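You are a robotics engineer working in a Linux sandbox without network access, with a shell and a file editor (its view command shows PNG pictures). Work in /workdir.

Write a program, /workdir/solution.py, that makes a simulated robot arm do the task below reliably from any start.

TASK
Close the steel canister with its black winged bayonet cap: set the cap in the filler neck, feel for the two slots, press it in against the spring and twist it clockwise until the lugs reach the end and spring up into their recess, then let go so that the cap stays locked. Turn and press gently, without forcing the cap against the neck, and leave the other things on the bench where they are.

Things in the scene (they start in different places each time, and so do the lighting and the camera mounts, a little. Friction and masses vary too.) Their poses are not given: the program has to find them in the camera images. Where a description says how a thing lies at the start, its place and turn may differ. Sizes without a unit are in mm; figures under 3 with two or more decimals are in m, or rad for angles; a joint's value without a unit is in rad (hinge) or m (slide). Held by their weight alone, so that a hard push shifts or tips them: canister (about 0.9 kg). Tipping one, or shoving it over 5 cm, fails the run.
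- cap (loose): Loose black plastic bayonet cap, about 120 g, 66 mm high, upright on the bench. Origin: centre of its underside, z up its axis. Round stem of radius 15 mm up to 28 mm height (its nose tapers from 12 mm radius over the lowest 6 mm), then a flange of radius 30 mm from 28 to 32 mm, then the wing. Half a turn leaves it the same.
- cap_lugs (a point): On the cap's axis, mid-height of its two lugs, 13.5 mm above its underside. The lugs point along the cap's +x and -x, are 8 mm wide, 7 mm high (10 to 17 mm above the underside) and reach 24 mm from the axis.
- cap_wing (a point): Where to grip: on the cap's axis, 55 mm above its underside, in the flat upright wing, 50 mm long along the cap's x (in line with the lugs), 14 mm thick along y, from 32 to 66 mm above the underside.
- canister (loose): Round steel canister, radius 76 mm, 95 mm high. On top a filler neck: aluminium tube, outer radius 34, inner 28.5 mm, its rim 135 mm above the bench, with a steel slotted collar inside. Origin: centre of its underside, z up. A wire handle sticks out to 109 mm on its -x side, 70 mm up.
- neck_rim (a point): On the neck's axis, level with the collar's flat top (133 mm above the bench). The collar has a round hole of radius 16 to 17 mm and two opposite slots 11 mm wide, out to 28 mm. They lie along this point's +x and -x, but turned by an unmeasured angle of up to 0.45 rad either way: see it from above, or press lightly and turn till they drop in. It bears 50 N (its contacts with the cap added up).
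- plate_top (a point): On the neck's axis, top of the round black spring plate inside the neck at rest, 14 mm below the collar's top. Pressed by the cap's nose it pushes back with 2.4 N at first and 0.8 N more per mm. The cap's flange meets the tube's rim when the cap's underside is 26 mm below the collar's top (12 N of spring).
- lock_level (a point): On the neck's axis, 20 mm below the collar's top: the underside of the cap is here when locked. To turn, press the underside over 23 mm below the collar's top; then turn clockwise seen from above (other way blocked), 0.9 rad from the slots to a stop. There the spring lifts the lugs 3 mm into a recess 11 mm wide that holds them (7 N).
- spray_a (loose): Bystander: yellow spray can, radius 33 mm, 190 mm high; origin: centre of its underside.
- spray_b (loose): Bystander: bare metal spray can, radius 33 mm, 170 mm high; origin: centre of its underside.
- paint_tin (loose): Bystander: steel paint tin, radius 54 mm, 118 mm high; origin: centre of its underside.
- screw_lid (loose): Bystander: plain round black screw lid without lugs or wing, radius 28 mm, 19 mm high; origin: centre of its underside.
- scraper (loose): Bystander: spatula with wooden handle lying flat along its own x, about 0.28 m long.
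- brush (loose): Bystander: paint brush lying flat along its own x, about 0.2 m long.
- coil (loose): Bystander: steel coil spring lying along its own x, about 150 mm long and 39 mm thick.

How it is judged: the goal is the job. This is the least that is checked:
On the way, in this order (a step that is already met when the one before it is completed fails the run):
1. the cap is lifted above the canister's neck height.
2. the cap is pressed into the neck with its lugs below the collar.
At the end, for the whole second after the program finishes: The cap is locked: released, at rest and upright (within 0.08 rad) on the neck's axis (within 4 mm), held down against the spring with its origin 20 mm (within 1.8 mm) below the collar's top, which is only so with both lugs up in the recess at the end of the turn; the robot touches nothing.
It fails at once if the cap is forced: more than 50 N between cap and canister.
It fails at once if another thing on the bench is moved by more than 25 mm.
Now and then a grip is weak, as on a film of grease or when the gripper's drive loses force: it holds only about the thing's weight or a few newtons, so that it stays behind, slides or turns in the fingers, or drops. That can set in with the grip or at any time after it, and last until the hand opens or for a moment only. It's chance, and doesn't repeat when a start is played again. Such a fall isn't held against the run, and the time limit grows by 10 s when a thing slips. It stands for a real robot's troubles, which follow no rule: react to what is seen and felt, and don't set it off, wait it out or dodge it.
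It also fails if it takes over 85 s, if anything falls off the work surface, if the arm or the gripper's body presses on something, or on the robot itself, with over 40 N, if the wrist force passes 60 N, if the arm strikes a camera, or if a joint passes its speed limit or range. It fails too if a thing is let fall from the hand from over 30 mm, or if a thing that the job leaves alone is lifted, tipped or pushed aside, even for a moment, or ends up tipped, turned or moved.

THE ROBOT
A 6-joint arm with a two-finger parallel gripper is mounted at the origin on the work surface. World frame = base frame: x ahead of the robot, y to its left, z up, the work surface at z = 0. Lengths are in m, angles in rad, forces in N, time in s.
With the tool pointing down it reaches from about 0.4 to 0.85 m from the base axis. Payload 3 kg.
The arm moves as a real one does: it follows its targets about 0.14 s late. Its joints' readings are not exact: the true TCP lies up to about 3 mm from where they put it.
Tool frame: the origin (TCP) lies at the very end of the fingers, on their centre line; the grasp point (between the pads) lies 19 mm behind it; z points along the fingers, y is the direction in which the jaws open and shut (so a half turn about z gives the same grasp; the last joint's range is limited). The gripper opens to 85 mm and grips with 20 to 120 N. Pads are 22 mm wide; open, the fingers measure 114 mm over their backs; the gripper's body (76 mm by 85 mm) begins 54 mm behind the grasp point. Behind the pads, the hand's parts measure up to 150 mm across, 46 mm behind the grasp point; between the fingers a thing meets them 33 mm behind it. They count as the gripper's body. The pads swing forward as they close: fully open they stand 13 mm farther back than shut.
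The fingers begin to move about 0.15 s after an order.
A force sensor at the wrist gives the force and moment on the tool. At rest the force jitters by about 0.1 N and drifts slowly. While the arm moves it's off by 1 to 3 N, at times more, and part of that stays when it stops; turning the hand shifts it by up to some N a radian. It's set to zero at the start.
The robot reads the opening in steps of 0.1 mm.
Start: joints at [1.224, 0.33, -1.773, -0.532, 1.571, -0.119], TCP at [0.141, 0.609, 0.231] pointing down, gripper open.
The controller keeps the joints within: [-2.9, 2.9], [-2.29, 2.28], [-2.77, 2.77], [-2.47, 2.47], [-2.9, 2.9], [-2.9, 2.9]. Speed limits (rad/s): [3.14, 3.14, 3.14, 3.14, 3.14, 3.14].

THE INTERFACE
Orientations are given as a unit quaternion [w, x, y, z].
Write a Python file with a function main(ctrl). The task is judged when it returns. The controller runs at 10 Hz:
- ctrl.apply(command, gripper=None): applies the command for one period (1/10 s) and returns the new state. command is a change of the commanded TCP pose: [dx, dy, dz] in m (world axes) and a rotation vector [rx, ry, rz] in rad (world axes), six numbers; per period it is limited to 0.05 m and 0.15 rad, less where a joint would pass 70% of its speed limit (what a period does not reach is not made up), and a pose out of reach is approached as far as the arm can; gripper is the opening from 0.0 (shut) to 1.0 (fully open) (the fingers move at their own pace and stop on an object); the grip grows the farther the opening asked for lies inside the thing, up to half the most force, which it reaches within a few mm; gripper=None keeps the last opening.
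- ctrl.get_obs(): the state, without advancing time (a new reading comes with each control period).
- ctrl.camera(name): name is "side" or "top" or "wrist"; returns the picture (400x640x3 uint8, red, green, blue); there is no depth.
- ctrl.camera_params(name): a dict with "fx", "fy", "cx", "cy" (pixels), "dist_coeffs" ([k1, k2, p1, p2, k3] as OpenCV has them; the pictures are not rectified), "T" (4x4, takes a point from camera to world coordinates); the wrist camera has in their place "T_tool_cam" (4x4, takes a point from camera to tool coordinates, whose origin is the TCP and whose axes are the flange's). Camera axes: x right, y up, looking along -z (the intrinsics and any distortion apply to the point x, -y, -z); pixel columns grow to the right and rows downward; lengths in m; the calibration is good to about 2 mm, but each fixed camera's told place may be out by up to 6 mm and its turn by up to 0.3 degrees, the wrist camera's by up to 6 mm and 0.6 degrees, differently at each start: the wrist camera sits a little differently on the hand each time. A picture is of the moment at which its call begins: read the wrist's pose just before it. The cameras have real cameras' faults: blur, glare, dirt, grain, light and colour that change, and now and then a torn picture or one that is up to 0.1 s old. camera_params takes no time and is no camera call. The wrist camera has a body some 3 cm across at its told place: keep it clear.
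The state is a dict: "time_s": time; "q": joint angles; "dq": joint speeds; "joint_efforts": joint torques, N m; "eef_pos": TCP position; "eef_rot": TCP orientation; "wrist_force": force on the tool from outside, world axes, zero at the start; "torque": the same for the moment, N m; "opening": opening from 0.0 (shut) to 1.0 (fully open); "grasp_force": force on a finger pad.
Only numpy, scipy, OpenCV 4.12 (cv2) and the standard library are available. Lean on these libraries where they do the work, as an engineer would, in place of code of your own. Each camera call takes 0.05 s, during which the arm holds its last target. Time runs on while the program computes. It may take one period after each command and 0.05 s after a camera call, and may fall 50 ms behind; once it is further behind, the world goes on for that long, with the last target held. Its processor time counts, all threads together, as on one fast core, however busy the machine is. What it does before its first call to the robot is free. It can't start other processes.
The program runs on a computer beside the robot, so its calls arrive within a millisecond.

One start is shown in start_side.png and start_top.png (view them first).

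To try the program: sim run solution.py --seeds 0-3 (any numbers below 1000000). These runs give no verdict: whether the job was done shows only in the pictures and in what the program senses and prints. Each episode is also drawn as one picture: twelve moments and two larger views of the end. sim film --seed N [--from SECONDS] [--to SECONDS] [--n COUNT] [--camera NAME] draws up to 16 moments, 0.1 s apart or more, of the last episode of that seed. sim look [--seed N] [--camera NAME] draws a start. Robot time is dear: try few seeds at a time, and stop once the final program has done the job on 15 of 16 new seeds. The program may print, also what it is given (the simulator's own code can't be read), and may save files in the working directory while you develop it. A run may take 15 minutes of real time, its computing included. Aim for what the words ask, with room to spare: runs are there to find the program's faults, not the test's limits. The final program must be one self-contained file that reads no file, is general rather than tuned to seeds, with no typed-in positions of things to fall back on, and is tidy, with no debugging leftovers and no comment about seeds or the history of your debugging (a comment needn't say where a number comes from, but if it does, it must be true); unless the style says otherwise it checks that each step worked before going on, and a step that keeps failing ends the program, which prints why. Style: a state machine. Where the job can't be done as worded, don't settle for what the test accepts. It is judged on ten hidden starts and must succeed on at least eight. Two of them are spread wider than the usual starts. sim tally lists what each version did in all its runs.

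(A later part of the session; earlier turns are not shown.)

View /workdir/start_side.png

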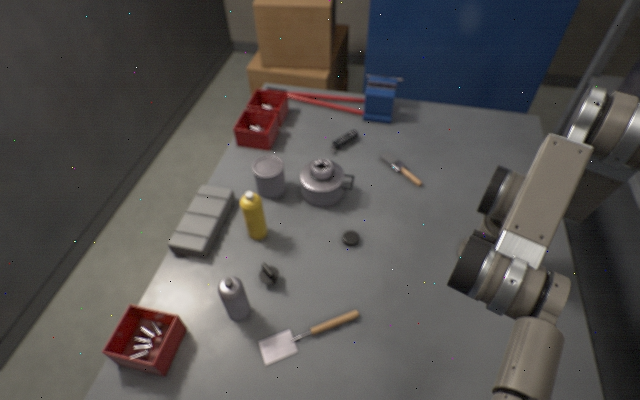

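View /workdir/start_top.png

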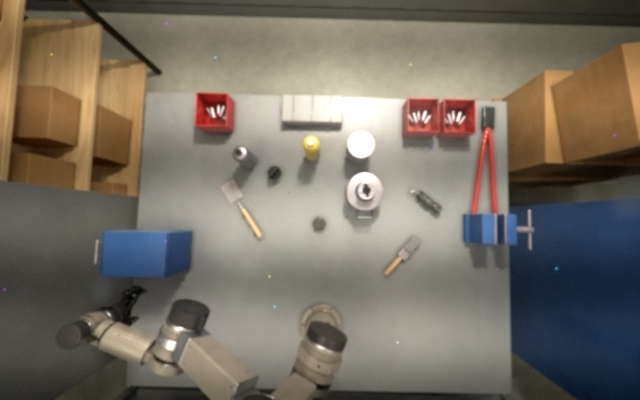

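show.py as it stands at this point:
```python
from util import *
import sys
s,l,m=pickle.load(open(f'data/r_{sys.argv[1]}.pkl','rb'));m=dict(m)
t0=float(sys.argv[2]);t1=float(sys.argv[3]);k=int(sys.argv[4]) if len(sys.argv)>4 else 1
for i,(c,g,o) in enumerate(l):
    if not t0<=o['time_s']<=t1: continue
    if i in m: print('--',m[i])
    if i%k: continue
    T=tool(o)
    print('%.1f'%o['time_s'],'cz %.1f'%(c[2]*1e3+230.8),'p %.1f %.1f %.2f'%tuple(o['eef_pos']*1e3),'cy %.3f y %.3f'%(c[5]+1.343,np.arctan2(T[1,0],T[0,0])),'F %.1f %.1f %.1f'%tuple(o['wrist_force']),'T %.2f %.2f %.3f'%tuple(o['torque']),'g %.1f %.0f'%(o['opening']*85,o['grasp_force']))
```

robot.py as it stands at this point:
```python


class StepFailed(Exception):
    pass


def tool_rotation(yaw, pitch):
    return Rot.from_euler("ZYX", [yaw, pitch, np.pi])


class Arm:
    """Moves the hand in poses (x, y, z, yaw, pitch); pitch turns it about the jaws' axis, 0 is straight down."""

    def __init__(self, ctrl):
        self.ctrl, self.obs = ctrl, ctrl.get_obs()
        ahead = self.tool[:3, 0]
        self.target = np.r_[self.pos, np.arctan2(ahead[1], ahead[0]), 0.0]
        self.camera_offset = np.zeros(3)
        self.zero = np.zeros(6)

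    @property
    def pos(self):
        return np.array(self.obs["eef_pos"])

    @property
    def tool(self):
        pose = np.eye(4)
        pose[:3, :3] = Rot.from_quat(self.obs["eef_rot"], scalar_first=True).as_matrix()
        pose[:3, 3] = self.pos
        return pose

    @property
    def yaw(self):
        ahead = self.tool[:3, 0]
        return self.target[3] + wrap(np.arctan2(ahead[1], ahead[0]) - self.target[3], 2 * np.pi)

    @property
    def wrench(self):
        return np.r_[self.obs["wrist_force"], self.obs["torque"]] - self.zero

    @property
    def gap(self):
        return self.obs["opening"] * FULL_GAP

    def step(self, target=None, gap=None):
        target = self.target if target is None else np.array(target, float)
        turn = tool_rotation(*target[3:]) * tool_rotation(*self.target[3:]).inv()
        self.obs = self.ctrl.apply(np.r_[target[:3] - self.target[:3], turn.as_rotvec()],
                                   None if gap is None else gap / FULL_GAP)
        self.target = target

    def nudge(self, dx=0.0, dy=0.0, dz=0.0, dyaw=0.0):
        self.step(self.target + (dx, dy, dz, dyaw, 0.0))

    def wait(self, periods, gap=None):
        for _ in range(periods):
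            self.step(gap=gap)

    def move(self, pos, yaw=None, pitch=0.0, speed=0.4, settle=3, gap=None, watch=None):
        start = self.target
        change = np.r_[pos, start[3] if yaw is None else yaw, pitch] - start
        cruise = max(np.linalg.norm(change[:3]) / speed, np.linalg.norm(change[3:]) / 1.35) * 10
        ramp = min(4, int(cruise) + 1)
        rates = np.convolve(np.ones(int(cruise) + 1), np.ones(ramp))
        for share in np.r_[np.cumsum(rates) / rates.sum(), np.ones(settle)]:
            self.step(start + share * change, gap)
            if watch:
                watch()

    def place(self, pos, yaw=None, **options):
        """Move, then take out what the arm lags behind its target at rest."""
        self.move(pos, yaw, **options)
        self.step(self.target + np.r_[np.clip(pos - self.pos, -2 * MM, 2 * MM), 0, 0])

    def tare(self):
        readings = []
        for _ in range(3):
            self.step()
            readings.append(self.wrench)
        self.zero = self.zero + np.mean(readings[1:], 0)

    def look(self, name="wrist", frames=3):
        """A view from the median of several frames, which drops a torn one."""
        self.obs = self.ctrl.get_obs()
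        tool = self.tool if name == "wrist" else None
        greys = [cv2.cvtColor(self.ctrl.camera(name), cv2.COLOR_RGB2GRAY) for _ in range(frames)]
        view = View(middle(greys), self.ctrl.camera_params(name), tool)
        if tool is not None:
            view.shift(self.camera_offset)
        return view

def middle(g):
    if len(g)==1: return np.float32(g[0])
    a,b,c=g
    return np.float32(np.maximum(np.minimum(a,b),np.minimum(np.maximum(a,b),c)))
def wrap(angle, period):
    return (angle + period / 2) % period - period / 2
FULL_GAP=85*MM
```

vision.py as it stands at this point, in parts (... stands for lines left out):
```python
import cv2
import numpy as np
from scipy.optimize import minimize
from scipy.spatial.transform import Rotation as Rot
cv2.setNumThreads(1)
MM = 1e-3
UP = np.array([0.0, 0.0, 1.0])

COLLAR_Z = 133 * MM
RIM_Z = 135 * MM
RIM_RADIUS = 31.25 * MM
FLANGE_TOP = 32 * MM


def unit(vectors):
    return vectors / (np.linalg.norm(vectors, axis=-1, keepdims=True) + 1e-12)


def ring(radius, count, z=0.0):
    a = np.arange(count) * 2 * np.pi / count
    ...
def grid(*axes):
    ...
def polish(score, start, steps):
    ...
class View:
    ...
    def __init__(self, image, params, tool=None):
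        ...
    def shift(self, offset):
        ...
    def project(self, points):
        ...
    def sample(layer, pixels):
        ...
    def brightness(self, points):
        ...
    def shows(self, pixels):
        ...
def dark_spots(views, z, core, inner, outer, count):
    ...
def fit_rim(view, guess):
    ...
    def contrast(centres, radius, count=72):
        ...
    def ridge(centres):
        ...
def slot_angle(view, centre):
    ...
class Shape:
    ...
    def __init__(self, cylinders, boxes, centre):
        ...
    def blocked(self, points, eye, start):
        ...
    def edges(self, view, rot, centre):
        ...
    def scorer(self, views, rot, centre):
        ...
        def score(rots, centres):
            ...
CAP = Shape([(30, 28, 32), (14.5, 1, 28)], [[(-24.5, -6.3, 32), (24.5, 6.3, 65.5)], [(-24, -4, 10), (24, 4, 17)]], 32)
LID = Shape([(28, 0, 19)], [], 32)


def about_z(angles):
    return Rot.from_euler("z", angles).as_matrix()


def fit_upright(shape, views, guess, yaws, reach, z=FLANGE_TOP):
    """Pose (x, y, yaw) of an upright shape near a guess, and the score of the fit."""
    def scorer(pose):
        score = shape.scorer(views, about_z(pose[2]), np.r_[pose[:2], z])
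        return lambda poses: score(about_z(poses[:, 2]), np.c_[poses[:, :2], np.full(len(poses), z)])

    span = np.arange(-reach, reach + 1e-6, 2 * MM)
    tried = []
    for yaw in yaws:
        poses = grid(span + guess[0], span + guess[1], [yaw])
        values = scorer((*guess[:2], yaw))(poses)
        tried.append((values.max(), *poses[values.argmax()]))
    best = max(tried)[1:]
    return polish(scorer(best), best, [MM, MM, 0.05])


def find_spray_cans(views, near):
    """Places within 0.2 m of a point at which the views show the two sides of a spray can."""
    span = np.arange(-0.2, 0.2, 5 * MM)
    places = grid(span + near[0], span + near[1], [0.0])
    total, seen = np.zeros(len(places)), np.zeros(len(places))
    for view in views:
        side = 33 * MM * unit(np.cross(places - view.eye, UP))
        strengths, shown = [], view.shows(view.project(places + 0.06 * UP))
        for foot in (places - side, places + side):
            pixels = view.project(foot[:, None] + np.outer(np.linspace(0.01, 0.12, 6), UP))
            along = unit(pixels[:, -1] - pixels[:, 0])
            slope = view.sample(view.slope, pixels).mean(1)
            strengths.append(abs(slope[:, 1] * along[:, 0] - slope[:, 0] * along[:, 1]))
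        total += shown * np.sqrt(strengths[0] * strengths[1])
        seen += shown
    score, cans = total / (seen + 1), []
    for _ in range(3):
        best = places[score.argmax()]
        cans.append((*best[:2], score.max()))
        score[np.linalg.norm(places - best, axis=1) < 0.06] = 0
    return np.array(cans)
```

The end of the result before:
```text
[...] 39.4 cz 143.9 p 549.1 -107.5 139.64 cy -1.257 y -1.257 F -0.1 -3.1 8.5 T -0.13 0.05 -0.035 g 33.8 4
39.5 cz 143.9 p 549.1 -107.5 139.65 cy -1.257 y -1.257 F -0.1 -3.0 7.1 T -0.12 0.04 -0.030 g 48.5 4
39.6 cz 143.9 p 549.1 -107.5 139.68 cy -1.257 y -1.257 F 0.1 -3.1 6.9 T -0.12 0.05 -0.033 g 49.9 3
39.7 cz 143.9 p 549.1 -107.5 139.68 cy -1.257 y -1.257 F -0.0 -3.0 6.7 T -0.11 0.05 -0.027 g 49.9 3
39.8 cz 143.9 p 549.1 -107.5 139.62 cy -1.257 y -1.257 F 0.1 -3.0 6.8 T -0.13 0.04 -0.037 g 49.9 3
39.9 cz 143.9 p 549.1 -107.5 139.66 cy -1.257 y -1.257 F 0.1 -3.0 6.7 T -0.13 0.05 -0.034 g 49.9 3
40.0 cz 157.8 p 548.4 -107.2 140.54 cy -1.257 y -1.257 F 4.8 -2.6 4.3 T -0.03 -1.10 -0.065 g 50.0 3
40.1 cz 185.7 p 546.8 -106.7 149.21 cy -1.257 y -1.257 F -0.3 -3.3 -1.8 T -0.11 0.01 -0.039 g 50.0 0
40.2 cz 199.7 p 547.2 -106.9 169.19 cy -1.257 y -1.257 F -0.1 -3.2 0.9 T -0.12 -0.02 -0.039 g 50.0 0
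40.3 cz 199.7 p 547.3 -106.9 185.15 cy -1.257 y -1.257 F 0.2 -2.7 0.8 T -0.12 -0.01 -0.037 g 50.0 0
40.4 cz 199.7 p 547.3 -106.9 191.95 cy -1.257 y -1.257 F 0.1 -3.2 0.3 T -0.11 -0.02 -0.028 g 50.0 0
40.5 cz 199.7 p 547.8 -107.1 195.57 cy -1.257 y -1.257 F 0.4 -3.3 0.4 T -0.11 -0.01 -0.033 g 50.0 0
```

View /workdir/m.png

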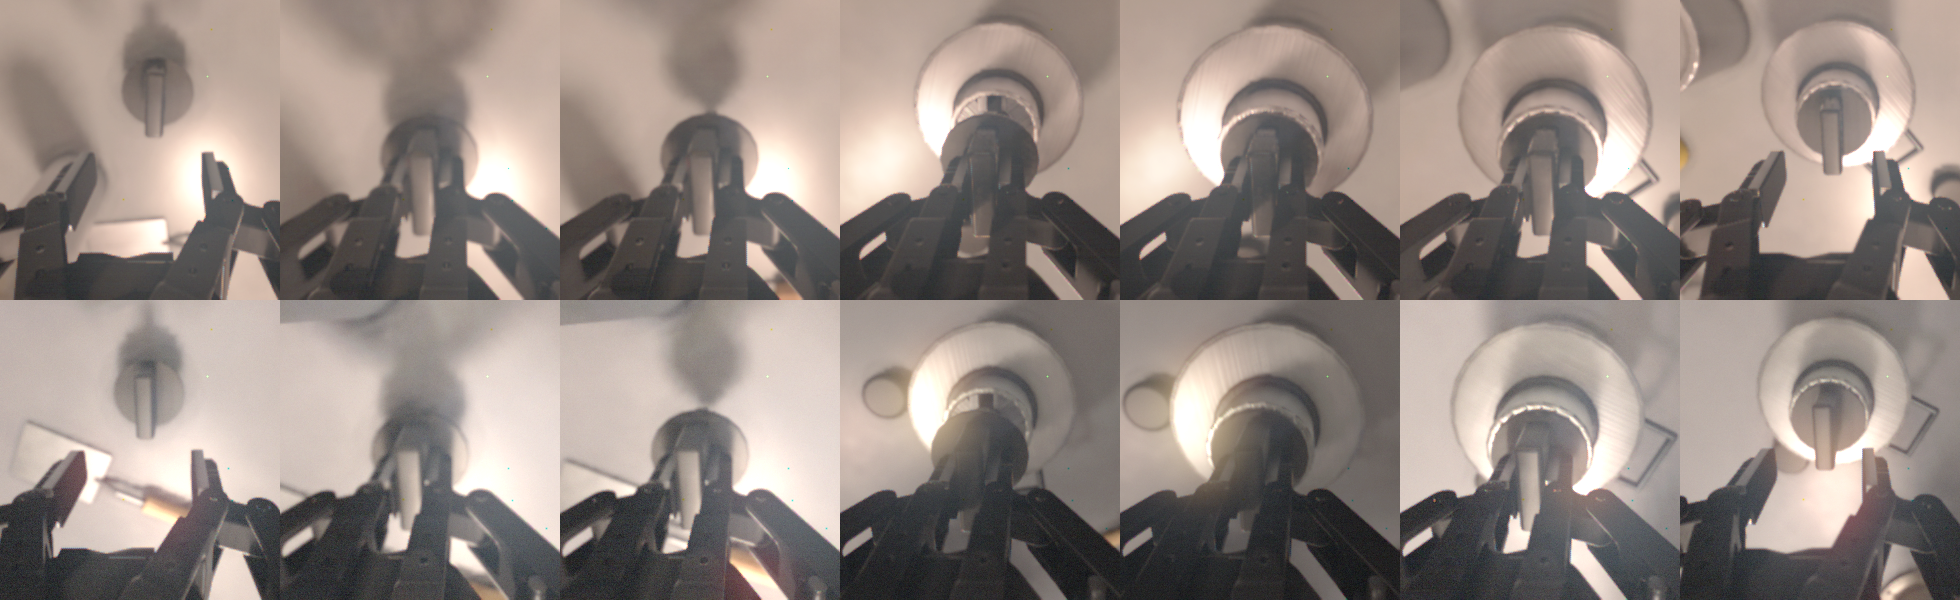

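```bash
cd /workdir; python3 show.py 4291837 18.3 21.6;python3 show.py 4116777 18.5 22.2; python3 show.py 4116777 28.5 39.4 3
```

```text
18.4 cz 36.0 p 640.5 207.9 36.91 cy -1.071 y -1.071 F 0.5 -3.3 0.1 T -0.12 -0.02 -0.012 g 28.0 0
18.5 cz 35.7 p 640.5 207.9 36.65 cy -1.071 y -1.071 F 0.6 -3.3 -0.0 T -0.11 -0.02 -0.041 g 28.0 0
18.6 cz 35.4 p 640.5 207.9 36.30 cy -1.071 y -1.071 F 0.5 -3.1 0.3 T -0.12 -0.03 -0.023 g 28.0 0
18.7 cz 35.1 p 640.5 207.9 35.98 cy -1.071 y -1.071 F 0.5 -3.2 -0.0 T -0.10 -0.01 -0.035 g 28.0 0
18.8 cz 34.8 p 640.6 207.4 35.66 cy -1.071 y -1.072 F 0.4 -3.2 0.0 T -0.11 -0.02 -0.035 g 28.0 0
18.9 cz 34.5 p 640.6 207.3 35.35 cy -1.071 y -1.072 F 0.5 -3.0 -0.1 T -0.10 -0.01 -0.031 g 28.0 0
19.0 cz 34.2 p 640.6 207.3 35.08 cy -1.071 y -1.072 F 0.5 -3.1 -0.1 T -0.12 -0.02 -0.043 g 28.0 0
19.1 cz 33.9 p 640.6 207.3 34.72 cy -1.071 y -1.072 F 0.5 -3.3 -0.1 T -0.12 -0.03 -0.034 g 28.0 0
19.2 cz 33.6 p 640.6 207.3 34.40 cy -1.071 y -1.072 F 0.7 -3.1 0.0 T -0.10 -0.02 -0.042 g 28.0 0
19.3 cz 33.3 p 640.6 207.3 34.12 cy -1.071 y -1.072 F 0.5 -3.0 -0.1 T -0.11 -0.01 -0.026 g 28.0 0
19.4 cz 33.0 p 640.5 207.3 33.81 cy -1.071 y -1.072 F 0.4 -3.2 -0.3 T -0.11 -0.01 -0.032 g 28.0 0
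19.5 cz 32.7 p 640.5 207.3 33.46 cy -1.071 y -1.072 F 0.4 -3.1 -0.1 T -0.10 -0.01 -0.043 g 28.0 0
19.6 cz 32.4 p 640.5 207.2 33.17 cy -1.071 y -1.072 F 0.7 -3.1 0.1 T -0.12 -0.03 -0.041 g 28.0 0
19.7 cz 32.1 p 640.5 207.2 32.82 cy -1.071 y -1.072 F 0.5 -2.8 0.0 T -0.09 -0.01 -0.024 g 28.0 0
19.8 cz 31.8 p 640.5 207.3 32.55 cy -1.071 y -1.072 F 0.7 -3.0 0.2 T -0.10 -0.01 -0.037 g 28.0 0
19.9 cz 31.5 p 640.4 207.2 32.18 cy -1.071 y -1.072 F 0.5 -3.2 0.0 T -0.10 -0.02 -0.030 g 28.0 0
20.0 cz 31.2 p 640.4 207.2 31.87 cy -1.071 y -1.072 F 0.6 -3.1 0.2 T -0.11 -0.01 -0.028 g 28.0 0
20.1 cz 30.9 p 640.4 207.2 31.55 cy -1.071 y -1.072 F 0.7 -2.9 0.0 T -0.10 -0.01 -0.026 g 28.0 0
20.2 cz 30.6 p 640.4 207.2 31.22 cy -1.071 y -1.072 F 0.5 -3.0 0.2 T -0.11 -0.02 -0.033 g 28.0 0
20.3 cz 30.3 p 640.3 207.2 30.92 cy -1.071 y -1.072 F 0.6 -3.1 0.0 T -0.11 -0.02 -0.040 g 28.0 0
20.4 cz 30.0 p 640.3 207.2 30.61 cy -1.071 y -1.072 F 0.4 -3.3 0.2 T -0.11 -0.01 -0.028 g 28.0 0
20.5 cz 29.7 p 640.4 207.2 30.44 cy -1.071 y -1.072 F -0.7 -3.6 3.6 T -0.21 0.25 -0.019 g 28.0 2
20.6 cz 29.4 p 640.6 207.3 30.41 cy -1.071 y -1.072 F -1.7 -3.8 7.6 T -0.27 0.51 -0.033 g 28.0 4
20.7 cz 29.4 p 640.7 207.3 30.40 cy -1.071 y -1.072 F -2.2 -3.8 9.9 T -0.28 0.65 -0.029 g 28.0 5
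20.8 cz 29.4 p 640.7 207.3 30.35 cy -1.071 y -1.072 F -2.4 -3.8 10.6 T -0.29 0.68 -0.019 g 28.0 5
20.9 cz 29.4 p 640.7 207.3 30.40 cy -1.071 y -1.072 F -2.7 -3.8 10.8 T -0.31 0.73 -0.025 g 28.0 5
-- touch
21.0 cz 29.7 p 640.7 207.3 30.40 cy -1.071 y -1.072 F -2.7 -3.9 10.8 T -0.32 0.74 -0.036 g 28.0 5
21.1 cz 30.0 p 640.7 207.3 30.40 cy -1.071 y -1.072 F -2.7 -3.9 10.8 T -0.31 0.73 -0.031 g 28.0 5
21.2 cz 30.3 p 640.7 207.3 30.38 cy -1.071 y -1.072 F -2.7 -3.9 10.8 T -0.31 0.75 -0.021 g 28.0 5
21.3 cz 30.6 p 640.7 207.3 30.39 cy -1.071 y -1.072 F -2.7 -3.8 10.8 T -0.32 0.74 -0.038 g 28.0 5
21.4 cz 30.9 p 640.7 207.3 30.39 cy -1.071 y -1.072 F -2.7 -3.8 10.8 T -0.33 0.74 -0.030 g 28.0 5
21.5 cz 30.9 p 640.7 207.3 30.40 cy -1.071 y -1.072 F -2.7 -3.9 10.8 T -0.31 0.73 -0.024 g 28.0 5
21.6 cz 30.9 p 640.9 207.3 30.62 cy -1.071 y -1.072 F -0.7 -3.9 30.7 T -0.48 0.40 -0.022 g 22.4 16
18.5 cz 34.5 p 584.3 261.5 35.29 cy -0.430 y -0.431 F -1.8 0.5 0.3 T 0.01 -0.00 -0.016 g 28.0 0
18.6 cz 34.2 p 584.2 261.5 34.94 cy -0.430 y -0.431 F -1.6 0.6 0.1 T -0.00 0.01 -0.017 g 28.0 0
18.7 cz 33.9 p 584.2 261.5 34.67 cy -0.430 y -0.431 F -1.6 0.2 0.1 T 0.02 0.01 -0.014 g 28.0 0
18.8 cz 33.6 p 584.2 261.5 34.33 cy -0.430 y -0.431 F -1.7 0.5 0.1 T -0.00 0.01 -0.023 g 28.0 0
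18.9 cz 33.3 p 584.2 261.5 34.02 cy -0.430 y -0.431 F -1.6 0.3 0.2 T -0.00 -0.01 -0.008 g 28.0 0
19.0 cz 33.0 p 584.2 261.5 33.71 cy -0.430 y -0.431 F -1.7 0.2 0.2 T -0.00 0.02 -0.011 g 28.0 0
19.1 cz 32.7 p 584.1 261.4 33.37 cy -0.430 y -0.431 F -1.6 0.2 0.1 T -0.00 0.01 -0.025 g 28.0 0
19.2 cz 32.4 p 584.1 261.4 33.08 cy -0.430 y -0.431 F -1.5 0.2 0.1 T -0.01 -0.01 -0.027 g 28.0 0
19.3 cz 32.1 p 584.1 261.4 32.77 cy -0.430 y -0.431 F -1.6 0.3 0.2 T -0.01 0.00 -0.009 g 28.0 0
19.4 cz 31.8 p 584.1 261.4 32.47 cy -0.430 y -0.431 F -1.5 0.4 0.1 T -0.00 0.02 -0.005 g 28.0 0
19.5 cz 31.5 p 584.1 261.4 32.13 cy -0.430 y -0.431 F -1.4 0.2 0.0 T 0.00 0.01 -0.012 g 28.0 0
19.6 cz 31.2 p 584.0 261.4 31.81 cy -0.430 y -0.431 F -1.6 0.3 0.0 T 0.00 -0.00 -0.006 g 28.0 0
19.7 cz 30.9 p 584.0 261.4 31.51 cy -0.430 y -0.431 F -1.8 0.3 0.1 T 0.00 0.01 -0.008 g 28.0 0
19.8 cz 30.6 p 584.0 261.4 31.19 cy -0.430 y -0.431 F -1.6 0.3 -0.1 T 0.00 0.02 -0.002 g 28.0 0
19.9 cz 30.3 p 584.0 261.4 30.89 cy -0.430 y -0.431 F -1.7 0.3 0.0 T 0.00 0.01 -0.007 g 28.0 0
20.0 cz 30.0 p 584.0 261.4 30.55 cy -0.430 y -0.431 F -1.8 0.3 0.3 T -0.03 0.01 -0.020 g 28.0 0
20.1 cz 29.7 p 584.1 261.4 30.48 cy -0.430 y -0.431 F -3.3 -0.2 5.4 T -0.14 0.31 -0.015 g 28.0 3
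20.2 cz 29.7 p 584.2 261.5 30.49 cy -0.430 y -0.431 F -3.8 -0.2 8.1 T -0.20 0.45 -0.024 g 28.0 4
20.3 cz 29.7 p 584.3 261.5 30.48 cy -0.430 y -0.431 F -4.0 -0.3 8.7 T -0.21 0.47 -0.011 g 28.0 4
20.4 cz 29.7 p 584.3 261.5 30.47 cy -0.430 y -0.431 F -4.2 -0.4 8.9 T -0.22 0.52 -0.017 g 28.0 5
-- touch
20.5 cz 30.0 p 584.3 261.5 30.47 cy -0.430 y -0.431 F -4.2 -0.5 8.9 T -0.24 0.51 -0.017 g 28.0 5
20.6 cz 30.3 p 584.3 261.5 30.46 cy -0.430 y -0.431 F -4.1 -0.5 9.0 T -0.23 0.52 -0.020 g 28.0 5
20.7 cz 30.6 p 584.3 261.5 30.48 cy -0.430 y -0.431 F -4.1 -0.5 9.0 T -0.22 0.52 -0.015 g 28.0 5
20.8 cz 30.9 p 584.3 261.5 30.49 cy -0.430 y -0.431 F -4.2 -0.6 9.0 T -0.23 0.51 -0.003 g 28.0 5
20.9 cz 31.2 p 584.3 261.4 30.45 cy -0.430 y -0.431 F -4.1 -0.5 8.9 T -0.23 0.51 -0.011 g 28.0 5
21.0 cz 31.2 p 584.3 261.5 30.46 cy -0.430 y -0.431 F -4.2 -0.5 8.9 T -0.23 0.51 -0.017 g 28.0 5
21.1 cz 31.2 p 584.6 261.2 30.72 cy -0.430 y -0.431 F -4.6 -7.8 32.3 T -1.18 0.68 -0.012 g 22.4 17
21.2 cz 31.2 p 584.7 261.6 30.98 cy -0.430 y -0.431 F -11.6 -4.3 46.9 T -1.22 2.26 -0.040 g 13.3 71
21.3 cz 31.2 p 584.7 261.6 30.98 cy -0.430 y -0.431 F -11.4 -4.4 47.1 T -1.23 2.23 -0.030 g 13.3 71
21.4 cz 31.2 p 584.7 261.6 30.96 cy -0.430 y -0.431 F -11.5 -4.4 47.1 T -1.21 2.21 -0.032 g 13.3 71
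21.5 cz 31.2 p 584.7 261.6 30.93 cy -0.430 y -0.431 F -11.5 -4.5 47.1 T -1.24 2.22 -0.045 g 13.3 71
21.6 cz 31.2 p 584.7 261.6 30.99 cy -0.430 y -0.431 F -11.3 -4.5 47.2 T -1.23 2.22 -0.063 g 13.3 71
21.7 cz 31.2 p 584.7 261.6 30.95 cy -0.430 y -0.431 F -11.4 -4.5 47.1 T -1.23 2.23 -0.046 g 13.3 71
-- lift
22.0 cz 34.4 p 584.7 261.5 30.94 cy -0.430 y -0.431 F -11.3 -4.4 47.0 T -1.22 2.20 -0.040 g 13.3 71
22.1 cz 40.8 p 584.3 261.5 31.31 cy -0.430 y -0.431 F -1.3 0.6 -2.0 T -0.01 0.01 -0.002 g 13.2 65
22.2 cz 50.4 p 583.6 261.3 35.45 cy -0.430 y -0.431 F -1.6 0.8 -2.2 T -0.01 0.02 -0.003 g 13.2 65
28.8 cz 151.6 p 429.9 -100.1 153.18 cy 0.370 y 0.370 F -0.6 -0.1 -1.2 T 0.01 -0.00 -0.008 g 13.2 66
29.1 cz 149.2 p 429.9 -100.1 150.79 cy 0.370 y 0.370 F -0.9 0.1 -0.2 T 0.02 0.03 -0.005 g 13.2 66
29.4 cz 146.8 p 430.0 -100.1 148.50 cy 0.370 y 0.370 F -2.9 1.0 2.8 T 0.19 0.42 -0.003 g 13.2 66
29.7 cz 144.4 p 430.0 -100.1 146.12 cy 0.370 y 0.370 F -3.1 1.2 4.5 T 0.25 0.53 0.005 g 13.2 67
30.0 cz 142.0 p 430.0 -100.1 143.74 cy 0.370 y 0.370 F -4.3 1.6 6.4 T 0.35 0.76 0.004 g 13.2 67
30.3 cz 140.6 p 430.1 -100.1 141.76 cy 0.370 y 0.370 F -5.4 2.1 8.0 T 0.46 1.00 0.017 g 13.2 67
30.6 cz 139.7 p 430.2 -100.1 140.90 cy 0.370 y 0.370 F -5.0 2.1 8.9 T 0.40 0.97 0.022 g 13.2 68
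30.9 cz 138.8 p 430.2 -100.1 140.05 cy 0.370 y 0.370 F -5.3 2.1 9.5 T 0.41 1.00 -0.004 g 13.2 68
31.2 cz 137.9 p 430.2 -100.2 139.21 cy 0.370 y 0.370 F -5.5 2.1 10.0 T 0.43 1.04 0.015 g 13.2 68
31.5 cz 137.0 p 430.6 -100.3 138.72 cy 0.370 y 0.370 F -6.5 2.6 15.8 T 0.49 1.27 0.017 g 13.2 69
31.8 cz 136.7 p 431.1 -100.5 138.70 cy 0.370 y 0.370 F -7.9 3.0 22.1 T 0.53 1.64 0.009 g 13.2 70
-- bottom
32.2 cz 137.3 p 431.1 -100.6 138.68 cy 0.370 y 0.370 F -8.2 2.9 22.4 T 0.54 1.68 -0.013 g 13.2 70
32.5 cz 138.2 p 431.1 -100.6 138.66 cy 0.370 y 0.370 F -8.2 2.9 22.3 T 0.56 1.68 0.009 g 13.2 70
32.8 cz 138.5 p 431.1 -100.6 138.69 cy 0.370 y 0.370 F -8.2 3.0 22.2 T 0.55 1.70 0.006 g 13.2 70
-- turn
33.1 cz 138.5 p 431.2 -100.6 138.75 cy 0.290 y 0.345 F -1.6 -0.5 19.1 T -0.09 0.28 0.095 g 13.2 70
33.4 cz 138.5 p 431.1 -100.6 138.70 cy 0.170 y 0.231 F -1.2 0.0 19.4 T -0.16 0.16 0.094 g 13.2 70
33.7 cz 138.5 p 431.1 -100.6 138.71 cy 0.050 y 0.111 F -1.3 -0.3 19.6 T -0.18 0.15 0.099 g 13.2 70
34.0 cz 138.5 p 431.2 -100.6 138.72 cy -0.070 y -0.008 F -1.1 -0.7 19.6 T -0.21 0.13 0.091 g 13.2 70
34.3 cz 138.5 p 431.2 -100.6 138.73 cy -0.190 y -0.128 F -1.4 -0.8 20.3 T -0.21 0.15 0.089 g 13.2 70
34.6 cz 138.5 p 431.2 -100.6 138.73 cy -0.310 y -0.248 F -1.2 -0.3 21.3 T -0.23 0.15 0.090 g 13.2 70
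34.9 cz 138.5 p 431.2 -100.6 138.73 cy -0.380 y -0.349 F -1.1 -0.5 21.1 T -0.24 0.14 0.099 g 13.2 70
35.2 cz 138.5 p 431.2 -100.6 138.74 cy -0.425 y -0.397 F -1.5 -0.1 21.1 T -0.25 0.17 0.097 g 13.2 70
35.5 cz 138.5 p 431.2 -100.6 138.74 cy -0.470 y -0.443 F -1.0 -0.3 21.2 T -0.25 0.15 0.087 g 13.2 70
35.8 cz 138.5 p 431.2 -100.6 138.74 cy -0.515 y -0.488 F -1.2 0.5 21.3 T -0.23 0.13 0.101 g 13.2 70
36.1 cz 138.5 p 431.2 -100.6 138.74 cy -0.560 y -0.533 F -0.9 0.3 21.4 T -0.18 0.09 0.090 g 13.2 70
36.4 cz 138.5 p 431.2 -100.4 138.74 cy -0.590 y -0.575 F 0.9 1.2 21.0 T 0.02 -0.25 0.302 g 13.2 70
-- rise
36.7 cz 138.5 p 431.2 -100.4 138.73 cy -0.550 y -0.582 F 0.7 2.5 21.1 T 0.26 -0.23 0.305 g 13.2 70
37.0 cz 140.0 p 430.8 -100.2 138.80 cy -0.550 y -0.551 F 3.5 -1.7 16.5 T -0.57 -1.02 -0.056 g 13.2 69
37.3 cz 141.5 p 429.6 -99.7 138.97 cy -0.550 y -0.550 F 2.9 -1.3 10.2 T -0.48 -1.03 -0.027 g 13.2 68
37.6 cz 143.0 p 428.7 -99.3 139.60 cy -0.550 y -0.550 F 3.0 -1.1 9.7 T -0.47 -1.02 -0.016 g 13.2 68
37.9 cz 144.5 p 427.7 -98.9 140.24 cy -0.550 y -0.550 F 2.7 -1.0 9.2 T -0.47 -1.03 -0.011 g 13.2 68
38.2 cz 144.5 p 427.6 -98.9 140.73 cy -0.550 y -0.550 F 0.1 -0.0 8.7 T -0.22 -0.37 -0.023 g 13.2 68
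38.7 cz 144.5 p 427.5 -98.9 140.65 cy -0.550 y -0.550 F -1.5 0.9 8.0 T 0.01 -0.02 -0.005 g 33.8 4
39.0 cz 144.5 p 427.5 -98.8 140.57 cy -0.550 y -0.550 F -1.4 0.9 6.2 T -0.00 -0.02 -0.007 g 50.0 3
39.3 cz 158.6 p 427.0 -98.7 141.84 cy -0.550 y -0.550 F -1.9 0.7 -0.8 T 0.01 -0.00 -0.027 g 50.0 0
```

```bash
cd /workdir; python3 - <<'E'
s=open('robot.py').read()
s=s[:s.index('def middle')].rstrip()+'\n'
a=s.index('    def nudge');b=s.index('    def wait')
s=s[:a]+'''    def track(self, goal, dz=0.0, dyaw=0.0):
        """One period of pulling the measured position to a goal, which overcomes the joints' sticking.

        An axis whose goal is NaN is left alone; dz and dyaw are added as plain steps."""
        error = np.nan_to_num(goal - self.pos)
        pull = np.clip(0.35 * error, -0.7 * MM, 0.7 * MM) * (abs(error) > 0.15 * MM)
        self.step(self.target + np.r_[pull + dz * UP, dyaw, 0.0])

    def settle_at(self, goal, tolerance=0.35 * MM, periods=12):
        for _ in range(periods):
            if np.nanmax(abs(goal - self.pos)) < tolerance:
                break
            self.track(goal)

'''+s[b:]
a=s.index('    def place');b=s.index('    def tare')
s=s[:a]+s[b:]
s=s.replace('''    def look(self, name="wrist", frames=3):
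        """A view from the median of several frames, which drops a torn one."""''','''    def look(self, name="wrist"):
        """A view from the median of three frames, which drops a torn one."""''')
s=s.replace('''        greys = [cv2.cvtColor(self.ctrl.camera(name), cv2.COLOR_RGB2GRAY) for _ in range(frames)]
        view = View(middle(greys), self''','''        a, b, c = (cv2.cvtColor(self.ctrl.camera(name), cv2.COLOR_RGB2GRAY) for _ in range(3))
        view = View(np.float32(np.clip(c, np.minimum(a, b), np.maximum(a, b))), self''')
open('robot.py','w').write(s)
s=open('vision.py').read()
s=s.replace('def ring(','''def wrap(angle, period):
    return (angle + period / 2) % period - period / 2


def heading(yaw):
    return np.array([np.cos(yaw), np.sin(yaw)])


def ring(''')
s=s.replace('FLANGE_TOP = 32 * MM\n','''FLANGE_TOP = 32 * MM
FULL_GAP = 85 * MM
''')
a=s.index('def fit_upright')
s=s[:a]+'''def upright_scorer(shape, views, pose):
    """A function that rates batches of upright poses (x, y, z, yaw) near the given one."""
    score = shape.scorer(views, about_z(pose[3]), np.array(pose[:3]))
    return lambda poses: score(about_z(poses[:, 3]), poses[:, :3])


def scan_upright(shape, view, guess, yaws, reach):
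    """For each yaw, the best (score, x, y) of an upright shape near a guess of its centre."""
    span = np.arange(-reach, reach + 1e-6, 2 * MM)
    rows = []
    for yaw in yaws:
        poses = grid(span + guess[0], span + guess[1], [guess[2]], [yaw])
        values = upright_scorer(shape, [view], (*guess, yaw))(poses)
        rows.append((values.max(), *poses[values.argmax(), :2]))
    return np.array(rows)


def fit_upright(shape, views, guess, yaws, reach):
    """Place, yaw and score of an upright shape. Each view picks its own place, as their errors differ."""
    scans = np.array([scan_upright(shape, view, guess, yaws, reach) for view in views])
    best = scans[:, :, 0].mean(0).argmax()
    return np.median(scans[:, best, 1:], 0), yaws[best], scans[:, best, 0].mean()


def refine_upright(view, centre, yaw, free_height):
    """Centre, yaw and score of the upright cap from a close view."""
    score = upright_scorer(CAP, [view], (*centre, yaw))
    pose, value = polish(score, (*centre, yaw), [MM, MM, 2 * MM * free_height, 0.04])
    return pose[:3], pose[3], value


def flange_edge(view, offsets):
    """How well the flange's front edge shows with its centre at each of some places in the tool frame."""
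    out = ring(1, 72)[np.r_[-14:15]]
    rot, tcp = view.tool[:3, :3], view.tool[:3, 3]
    inside, outside = (view.brightness((offsets[:, None] + r * MM * out + 2 * MM * UP) @ rot.T + tcp)
                       for r in (29.3, 31.7))
    return np.tanh((outside - inside) / 0.3).mean(1)


def spray_can_score(views, near, radius):
    """The strongest sign of a spray can's two sides within a radius of a place."""
    span = np.arange(-radius, radius, 4 * MM)
    places = grid(span, span, [0.0])
    places = places[np.linalg.norm(places, axis=1) < radius] + (*near, 0.0)
'''+s[s.index("    total, seen = np.zeros(len(places))"):s.index("    score, cans =")]+'''    return np.max(total / (seen + 1))
'''
open('vision.py','w').write(s)
E
cat > job.py <<'E'


class Job:
    """The state machine: each state is a method that returns the next state, or None when the job is done."""

    CRUISE_Z = 0.235            # TCP height at which the hand and a carried cap clear the spray cans
    GRIP_CLEARANCE = 1.2 * MM   # from the fingertips to the flange
    LOOSE_GAP = 26 * MM
    RIM_DEPTH = 26 * MM         # depths are those of the cap's underside below the collar's top
    LUG_DEPTH = 10 * MM
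    TURN = 0.9
    TRIES = 4

    def __init__(self, ctrl):
        self.arm = Arm(ctrl)
        self.failures = Counter()
        self.views = []             # wide views of the bench
        self.neck = self.slot = None
        self.cap = self.cap_yaw = None
        self.height_error = 0.0     # height that the joints tell less the true one
        self.hold = None            # the flange's centre in the tool frame
        self.axis = None            # where the TCP stands while the cap is in the neck
        self.rim_z = self.slot_yaw = None

    def run(self):
        state = self.survey
        while state:
            mark(state.__name__)
            print(f"{self.arm.obs['time_s']:5.1f} s  {state.__name__}")
            try:
                state = state()
            except StepFailed as failure:
                reason, fallback = failure.args
                print(f"         {reason}")
                self.failures[state.__name__] += 1
                if fallback is None or self.failures[state.__name__] >= self.TRIES:
                    print(f"Giving up in '{state.__name__}': {reason}")
                    return
                state = fallback
        print("The cap is locked.")

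    # ---- finding things

    def rise(self, z=CRUISE_Z, **options):
        if self.arm.target[2] < z:
            self.arm.move((*self.arm.target[:2], z), settle=0, **options)

    def reachable_yaws(self, place, yaw, turn=0.0):
        """The yaws, half turns apart, that the last joint allows at a place with a clockwise turn to follow."""
        radial = np.arctan2(place[1], place[0])
        options = wrap(yaw, np.pi) + np.pi * np.arange(-2, 3)
        options = options[(options - radial < 2.75) & (options - turn - radial > -2.75)]
        return sorted(options, key=lambda option: abs(option - self.arm.target[3]))

    def survey(self):
        arm = self.arm
        self.views = [arm.look("top"), arm.look("side")]
        self.rise(0.33)
        for y in (0.2, -0.15):
            arm.move((0.56, y, 0.33), 0.0, speed=0.45, settle=2)
            self.views.append(arm.look())
        *self.neck, contrast = dark_spots(self.views, COLLAR_Z, 12 * MM, 20 * MM, 30 * MM, 1)[0]
        print('neck',self.neck,contrast)
        if contrast < 0.3:
            raise StepFailed("no filler neck in sight", self.survey)
        return self.measure_neck

    def measure_neck(self):
        """Look at the neck from three sides, which also tells how the wrist camera sits on the hand."""
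        arm = self.arm
        rows, centres, slots = [], [], []
        for yaw in (-1.2, 0.0, 1.4):
            arm.move((*self.neck - 0.02 * heading(yaw), 0.205), yaw)
            view = arm.look()
            centre, contrast = fit_rim(view, self.neck)
            slot, darkness = slot_angle(view, centre)
            print('rim',centre,contrast,slot,darkness)
            if contrast < 0.25 or darkness < 0.1:
                raise StepFailed("the neck's rim and slots are not clear", self.survey)
            rows.append(np.c_[np.eye(3, 2), -view.tool[:3, :3]])
            centres.append(centre - RIM_Z * UP)
            slots.append(slot)
        rows, centres = np.vstack(rows), np.concatenate(centres)
        solution = np.linalg.lstsq(rows, centres, rcond=None)[0]
        misfit = (rows @ solution - centres).reshape(3, 3)
        print(solution,abs(misfit).max(0))
        if abs(misfit[:, :2]).max() > 2 * MM:
            raise StepFailed("the views of the neck disagree", self.measure_neck)
        self.neck = solution[:2]
        self.slot = slots[0] + np.median(wrap(np.array(slots) - slots[0], np.pi))
        arm.camera_offset = arm.camera_offset + solution[2:]
        for view in self.views[2:]:
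            view.shift(solution[2:])
        return self.find_cap

    def find_cap(self):
        """Go through the dark round things until one has the cap's shape rather than the lid's."""
        arm = self.arm
        self.rise()
        yaws = np.arange(0, np.pi, 0.1)
        ranked = []
        for x, y, darkness in dark_spots(self.views, FLANGE_TOP, 24 * MM, 36 * MM, 46 * MM, 4):
            guess = np.array([x, y, FLANGE_TOP])
            views = [view for view in self.views[2:] if view.shows(view.project(guess))] or self.views[:2]
            cap, lid = (fit_upright(shape, views, guess, yaws[::step], 12 * MM)[2] for shape, step in ((CAP, 3), (LID, 99)))
            ranked.append((darkness + 2 * min(0, cap - lid), x, y))
        print(np.array(ranked).ravel())
        for _, x, y in sorted(ranked, reverse=True)[:2]:
            guess, views = np.array([x, y, FLANGE_TOP]), []
            side = np.sign(arm.target[1] - y)
            for dy, yaw in ((0.17 * side, 0.5), (0.0, 0.0)):
                arm.move((x, y + dy, self.CRUISE_Z), yaw, settle=2)
                views.append(arm.look())
            place, self.cap_yaw, cap = fit_upright(CAP, views, guess, yaws, 12 * MM)
            lid = fit_upright(LID, views, guess, [0.0], 16 * MM)[2]
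            print('cap',place,self.cap_yaw,cap,lid)
            if cap > 0.1 and cap > 0.65 * lid:
                self.cap = np.r_[place, FLANGE_TOP]
                self.views += views
                return self.aim
        raise StepFailed("no upright cap in sight", self.survey)

    # ---- picking up

    def aim(self):
        """Bring the hand down over the cap, its camera on the side away from spray cans, and look closely."""
        arm = self.arm

        def cost(yaw):
            camera = self.cap[:2] + 0.1 * heading(yaw - 0.23)
            return spray_can_score(self.views, camera, 0.04) + 0.01 * abs(yaw - arm.target[3])

        print([(y,cost(y)) for y in self.reachable_yaws(self.cap, self.cap_yaw)])
        yaw = min(self.reachable_yaws(self.cap, self.cap_yaw), key=cost)
        behind = self.cap[:2] - 0.015 * heading(yaw)
        arm.move((*behind, arm.target[2]), yaw, settle=0, gap=0.06)
        arm.move((*behind, self.cap[2] + 0.07))
        view = arm.look()
        place, yaw, _ = fit_upright(CAP, [view], self.cap, yaw + np.linspace(-0.2, 0.2, 9), 8 * MM)
        self.cap, self.cap_yaw, score = refine_upright(view, (*place, self.cap[2]), yaw, False)
        print('aim',self.cap,self.cap_yaw,score)
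        if score < 0.08:
            raise StepFailed("the cap is not clear from close by", self.survey)
        return self.grasp

    def grasp(self):
        """Feel for the flange with the fingertips and grip the wing just above it."""
        arm = self.arm
        over = np.r_[self.cap[:2], np.nan]
        arm.move((*over[:2], self.cap[2] + 0.045), self.cap_yaw, speed=0.15, settle=2, gap=self.LOOSE_GAP)
        arm.settle_at(over, 0.7 * MM)
        arm.tare()
        arm.move((*arm.target[:2], self.cap[2] + 5 * MM), speed=0.06, settle=1, watch=self.guard(self.survey))
        arm.tare()
        while arm.wrench[2] < 2.0:
            if arm.pos[2] < self.cap[2] - 7 * MM:
                raise StepFailed("the fingertips did not find the flange", self.survey)
            arm.track(over, dz=-0.5 * MM)
        flange = arm.pos[2] + 0.8 * MM      # the tips swing this much forward as they shut
        self.height_error = flange - self.cap[2]
        arm.step(arm.target + (0, 0, 2 * MM, 0, 0))
        arm.settle_at(np.r_[over[:2], flange + self.GRIP_CLEARANCE])
        self.grip(self.survey)
        offsets = grid(np.arange(-5, 5, 0.2) * MM, [0.0], [arm.pos[2] - flange])
        edge = flange_edge(arm.look(), offsets)
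        self.hold = offsets[edge.argmax()]
        print('hold',self.hold,edge.max(),self.height_error,arm.wrench)
        return self.lift

    def grip(self, fallback):
        self.arm.wait(3, gap=11 * MM)
        self.arm.wait(3, gap=0.0)
        if not self.holding():
            raise StepFailed(f"the fingers shut to {self.arm.gap / MM:.1f} mm, not on the wing", fallback)

    def holding(self):
        return 11.5 * MM < self.arm.gap < 15.5 * MM

    def guard(self, fallback, limit=8.0):
        def watch():
            if self.arm.wrench[2] > limit:
                raise StepFailed("the hand met something on its way", fallback)
        return watch

    def slide(self):
        """How far the cap has slid out of the fingers since it was gripped."""
        slides = np.arange(-6, 34, 0.5) * MM
        edge = flange_edge(self.arm.look(), self.hold + np.outer(slides, UP))
        print('slide',slides[edge.argmax()],edge.max(),self.arm.gap,self.arm.obs['grasp_force'],self.arm.wrench[2])
        return slides[edge.argmax()]

    def watch_grip(self):
        if not self.holding():
            raise StepFailed("the cap has left the fingers", None)

    def lift(self):
        arm = self.arm
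        arm.move(arm.target[:3] + 14 * MM * UP, speed=0.05, settle=2)
        if self.slide() > 3 * MM or not self.holding():
            raise StepFailed("the cap did not come along", self.put_down)
        return self.carry

    def put_down(self):
        arm = self.arm
        arm.tare()
        while arm.wrench[2] < 2.5 and arm.pos[2] > FLANGE_TOP + self.height_error + 2 * MM:
            arm.track(np.r_[self.cap[:2], np.nan], dz=-MM)
        arm.wait(5, gap=0.05)
        self.rise(0.1)
        return self.aim

    def carry(self):
        arm = self.arm
        self.rise(watch=self.watch_grip)
        yaw = self.reachable_yaws(self.neck, self.slot, self.TURN + 0.3)[0]
        self.axis = self.neck - self.hold[0] * heading(yaw)
        arm.move((*self.axis, self.CRUISE_Z), yaw, settle=2, watch=self.watch_grip)
        slide = self.slide()
        arm.move((*self.axis, self.tcp_z(-5 * MM) + max(slide, 0)), speed=0.15, settle=2, watch=self.watch_grip)
        return self.insert

    # ---- locking

    def tcp_z(self, depth):
        return COLLAR_Z - depth + FLANGE_TOP + self.height_error + self.hold[2]

    def depth(self):
        return self.tcp_z(0.0) - self.arm.pos[2]

    def comply(self, z=np.nan, dz=0.0, dyaw=0.0):
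        """One period in the neck, giving way sideways where it pushes."""
        push = self.arm.wrench[:2]
        give = max(0.0, np.linalg.norm(push) - 2.0 - 0.4 * abs(self.arm.wrench[2])) * 0.06 * MM
        self.axis = self.axis + min(give, 0.4 * MM) * unit(push)
        self.arm.track(np.r_[self.axis, z], dz, dyaw)

    def insert(self):
        """Lower the cap through the collar and against the spring until its flange meets the rim."""
        arm = self.arm
        arm.settle_at(np.r_[self.axis, np.nan])
        arm.tare()
        while True:
            depth = self.depth()
            spring = 2.4 + 0.8 * (depth / MM - 14) if depth > 12 * MM else 0.0
            if arm.wrench[2] > min(spring, 12.0) + 4.0:
                break
            if depth > self.RIM_DEPTH + 5 * MM:
                raise StepFailed("the cap found no seat", None)
            self.comply(dz=-MM if depth < 22 * MM else -0.4 * MM)
        print('stop at',depth,arm.wrench)
        if depth < self.RIM_DEPTH - 3 * MM:
            raise StepFailed("blocked", None)
        self.rim_z, self.slot_yaw = arm.pos[2], arm.yaw
        return self.turn

    def turn(self):
        """Ease off the rim and twist clockwise until the lugs meet their stop."""
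        arm = self.arm
        z = self.rim_z + 1.3 * MM
        arm.step(arm.target + (0, 0, 1.5 * MM, 0, 0))
        for _ in range(10):
            if arm.pos[2] > z - 0.5 * MM:
                break
            self.comply(z)
        while arm.wrench[5] < 0.17:
            turned = self.slot_yaw - arm.yaw
            if turned > self.TURN + 0.3:
                raise StepFailed("the turn found no stop", None)
            self.comply(z, dyaw=-0.06 if turned < self.TURN - 0.2 else -0.015)
        turned = self.slot_yaw - arm.yaw
        print('turned',turned,arm.wrench)
        if turned < self.TURN - 0.15:
            raise StepFailed("the turn jammed", None)
        arm.step(np.r_[arm.target[:3], arm.yaw + 0.035, 0.0])
        return self.seat

    def seat(self):
        """Let the spring lift the lugs into the recess and feel that it holds them against turning back."""
        arm = self.arm
        for _ in range(25):
            if arm.wrench[2] < 3.5 or arm.pos[2] > self.rim_z + 7 * MM:
                break
            self.comply(dz=0.5 * MM)
        z, start = arm.pos[2], arm.yaw
        while arm.wrench[5] > -0.12 and arm.yaw < start + 0.25:
            self.comply(z, dyaw=0.02)
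        play = arm.yaw - start
        print('seat',z-self.rim_z,play,arm.wrench)
        arm.step(np.r_[arm.target[:3], start + play / 2, 0.0])
        if play >= 0.25:
            raise StepFailed("the lugs are not in the recess", None)
        return self.release

    def release(self):
        arm = self.arm
        arm.wait(2)
        arm.wait(5, gap=0.06)
        yaw = arm.target[3]
        arm.move(arm.target[:3] + 0.045 * UP, speed=0.12, settle=0)
        arm.move((*self.neck - 0.015 * heading(yaw), 0.215))
        view = arm.look()
        place, yaw, _ = fit_upright(CAP, [view], np.r_[self.neck,.145], yaw + np.linspace(-0.2, 0.2, 9), 4 * MM)
        c,y,sc = refine_upright(view, (*place, .145), yaw, True)
        print('end',c[:2]-self.neck,c[2],wrap(self.slot-y,np.pi),sc)
        return None


def main(ctrl):
    Job(ctrl).run()
E
cat > build.sh <<'E'
(echo 'from collections import Counter'; cat vision.py robot.py job.py devwrap.py) > dev.py
E
sh build.sh; sim run dev.py --seeds 2-5 | grep -v drawn
```

```text
seed 2: ran (36.29 s, 0.34 s of it while the program computed)
  peaks (forces smoothed over 0.04 s; joint_speed as a share of its limit): {'wrist_N': 19.84, 'joint_speed': 0.55}
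  printed:
      0.0 s  survey
    neck [np.float64(0.4960000000000002), np.float64(-0.18799999999999972)] 0.7316572546958924
      4.2 s  measure_neck
    rim [ 0.493  -0.1888  0.1325] 0.6120985746383667 2.74 0.3379507
    rim [ 0.4897 -0.1942  0.131 ] 0.7421866059303284 2.755 0.6811657
    rim [ 0.4939 -0.1983  0.132 ] 0.6120850443840027 2.745 0.3724785
    [ 0.4947 -0.1936  0.005  -0.0002 -0.0032] [0.0002 0.0005 0.0008]
      9.4 s  find_cap
    [ 0.6396  0.604   0.22    0.3077  0.364   0.032   0.3486  0.568  -0.42    0.3449  0.856   0.14  ]
    cap [0.607 0.222] 0.7000000000000001 0.20977086573839188 0.24659691751003265
     12.2 s  aim
    [(np.float64(0.7000000000000002), np.float64(0.12802909684181213))]
    aim [0.6049 0.2232 0.032 ] 0.6775993005073725 0.2089773565530777
     14.4 s  grasp
    hold [-0.0042  0.      0.0054] 0.5913795 -0.0005915473354850889 [ 1.0334  1.1049  8.1271  0.1329 -0.1654  0.0007]
     20.2 s  lift
    slide 0.0 0.6769976 0.012934133489461359 59.279285073280334 -1.6870745163299357
     21.1 s  carry
    slide -0.0015 0.643034 0.012934133489461359 59.15725529193878 -1.541836092664793
     24.8 s  insert
    stop at 0.025717816056156334 [-1.3603  5.8523 18.6972  1.3359  0.4509 -0.0151]
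     29.1 s  turn
    turned 0.9550117021974415 [-2.3279  0.2372 10.2033 -0.0237  0.4144  0.1964]
     32.4 s  seat
    seat 0.006157289030739116 0.2574084952682738 [ 0.1027  0.5666 -9.7311  0.1804 -0.0064 -0.0213]
             the lugs are not in the recess
    Giving up in 'seat': the lugs are not in the recess
    log 4231071
seed 3: ran (36.49 s, 0.34 s of it while the program computed)
  peaks (forces smoothed over 0.04 s; joint_speed as a share of its limit): {'wrist_N': 19.67, 'joint_speed': 0.53}
  printed:
      0.0 s  survey
    neck [np.float64(0.4560000000000002), np.float64(-0.1479999999999997)] 0.7899706125259399
      4.2 s  measure_neck
    rim [ 0.4525 -0.148   0.1359] 0.7819793224334717 2.88 0.9527929
    rim [ 0.4509 -0.1475  0.135 ] 0.8666563034057617 2.8850000000000002 1.1311393
    rim [ 0.4501 -0.1476  0.1355] 0.8392539024353027 2.895 0.76967263
    [ 0.4511 -0.1483 -0.0002  0.0011  0.0005] [0.0004 0.0003 0.0005]
      9.4 s  find_cap
    [ 0.7145  0.62    0.104   0.275   0.428  -0.004   0.4637  0.608  -0.412   0.3371  0.856   0.14  ]
    cap [0.623 0.11 ] 1.1 0.2516953572630882 0.2404085174202919
     12.1 s  aim
    [(np.float64(1.1), np.float64(0.0522420378997922)), (np.float64(-2.041592653589793), np.float64(0.05319916864473044))]
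    aim [0.6228 0.1114 0.032 ] 1.0398281962178786 0.1824815720319748
     14.6 s  grasp
    hold [-0.0044  0.      0.006 ] 0.83349633 -0.0006007187860597452 [-0.2911 -0.3665 -1.5999  0.0032 -0.0017 -0.0229]
     20.4 s  lift
    slide 0.001 0.88134575 0.012934133489461359 59.82915222644806 -1.1856328173005624
     21.3 s  carry
    slide 0.0005 0.6036142 0.012934133489461359 59.72254157066345 -1.3248715353156943
     24.8 s  insert
    stop at 0.026167238475043264 [-1.1078  6.4133 18.3337  1.4765  0.3842 -0.0354]
     29.1 s  turn
    turned 0.9546354225699427 [-2.7121 -0.7531 10.0753 -0.0981  0.443   0.1851]
     32.4 s  seat
    seat 0.006183574783438894 0.2571233247238429 [-1.7721  0.7812 -0.3217  0.3613  0.4239 -0.0592]
             the lugs are not in the recess
    Giving up in 'seat': the lugs are not in the recess
    log 4361368
seed 4: ran (35.18 s, 0.33 s of it while the program computed)
  peaks (forces smoothed over 0.04 s; joint_speed as a share of its limit): {'wrist_N': 19.87, 'joint_speed': 0.52}
  printed:
      0.0 s  survey
    neck [np.float64(0.5800000000000003), np.float64(-0.11999999999999966)] 0.7933886170387268
      4.2 s  measure_neck
    rim [ 0.584  -0.1267  0.1284] 0.7625864744186401 2.7600000000000002 0.6887362
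    rim [ 0.5825 -0.1241  0.1272] 0.6510123014450073 2.755 0.7907443
    rim [ 0.5818 -0.1247  0.1282] 0.7422322034835815 2.755 0.7114601
    [ 0.5824 -0.1258 -0.0009  0.0012 -0.0071] [0.0007 0.0005 0.0007]
      9.4 s  find_cap
    [ 0.6798  0.536   0.18    0.2477  0.432   0.02    0.4053  0.856  -0.436   0.3881  0.856   0.444 ]
    cap [0.531 0.174] 0.1 0.21675395965576172 0.26033489406108856
     12.1 s  aim
    [(np.float64(0.10000000000000009), np.float64(0.03791507802743997))]
    aim [0.5316 0.1755 0.032 ] 0.05787030518445181 0.2424076646566391
     13.5 s  grasp
    hold [-0.0046  0.      0.0056] 0.6515476 -0.0004312311859367146 [-1.5839 -0.3156 15.1389 -0.1352  0.3532 -0.0049]
     19.3 s  lift
    slide 0.0005 0.7268294 0.012934133489461359 58.4528249502182 -1.3123030586354432
     20.2 s  carry
    slide -0.0015 0.8631612 0.012934133489461359 58.51444065570831 -1.7313032173725684
     23.5 s  insert
    stop at 0.025881834315201052 [-4.2406  4.919  19.2782  1.0002  0.8763 -0.0199]
     27.8 s  turn
    turned 0.9672485350230493 [-0.3592 -0.1948  9.159  -0.0679  0.1609  0.1943]
     31.3 s  seat
    seat 0.00574338370827987 0.26150799897516563 [  0.4863   0.2664 -11.6568  -0.0308   0.0499  -0.0089]
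             the lugs are not in the recess
    Giving up in 'seat': the lugs are not in the recess
    log 4127338
seed 5: ran (30.82 s, 0.37 s of it while the program computed)
  peaks (forces smoothed over 0.04 s; joint_speed as a share of its limit): {'wrist_N': 16.25, 'joint_speed': 0.61}
  printed:
      0.0 s  survey
    neck [np.float64(0.5000000000000002), np.float64(-0.1679999999999997)] 0.7897130489349365
      4.2 s  measure_neck
    rim [ 0.5006 -0.1717  0.1301] 0.810673177242279 2.49 0.9138613
    rim [ 0.5041 -0.1689  0.1299] 0.8658308386802673 2.48 0.81881833
    rim [ 0.5013 -0.1645  0.1303] 0.7740316987037659 2.475 0.975651
    [ 0.5001 -0.168  -0.0038 -0.0007 -0.0049] [0.0003 0.0002 0.0002]
      9.4 s  find_cap
    [ 0.5877  0.4     0.16    0.3956  0.568  -0.372   0.3443  0.528  -0.44    0.3005  0.384   0.492 ]
    cap [0.395 0.168] 2.1 0.19530920684337616 0.21143648773431778
     12.1 s  aim
    [(np.float64(-1.041592653589793), np.float64(0.11472690367554118)), (np.float64(2.1), np.float64(0.06058113677799702))]
    aim [0.3942 0.1718 0.032 ] 2.1279534859114597 0.19358712434768677
     15.3 s  grasp
    hold [0.0012 0.     0.0025] 0.8700742 -5.819166953627969e-05 [-1.4831  1.4316  9.9025  0.3185  0.3894 -0.0013]
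     21.5 s  lift
    slide 0.0 0.90062624 0.013048594847775177 58.39241445064545 -1.2352821929437174
     22.3 s  carry
    slide 0.0035 0.91275424 0.012705210772833726 64.50817465782166 -1.109356542223154
     26.9 s  insert
    stop at 0.01039984872578087 [-3.0447 -0.7632  4.626  -0.1625  0.6783  0.0447]
             blocked
    Giving up in 'insert': blocked
    log 4216310
4 run
```

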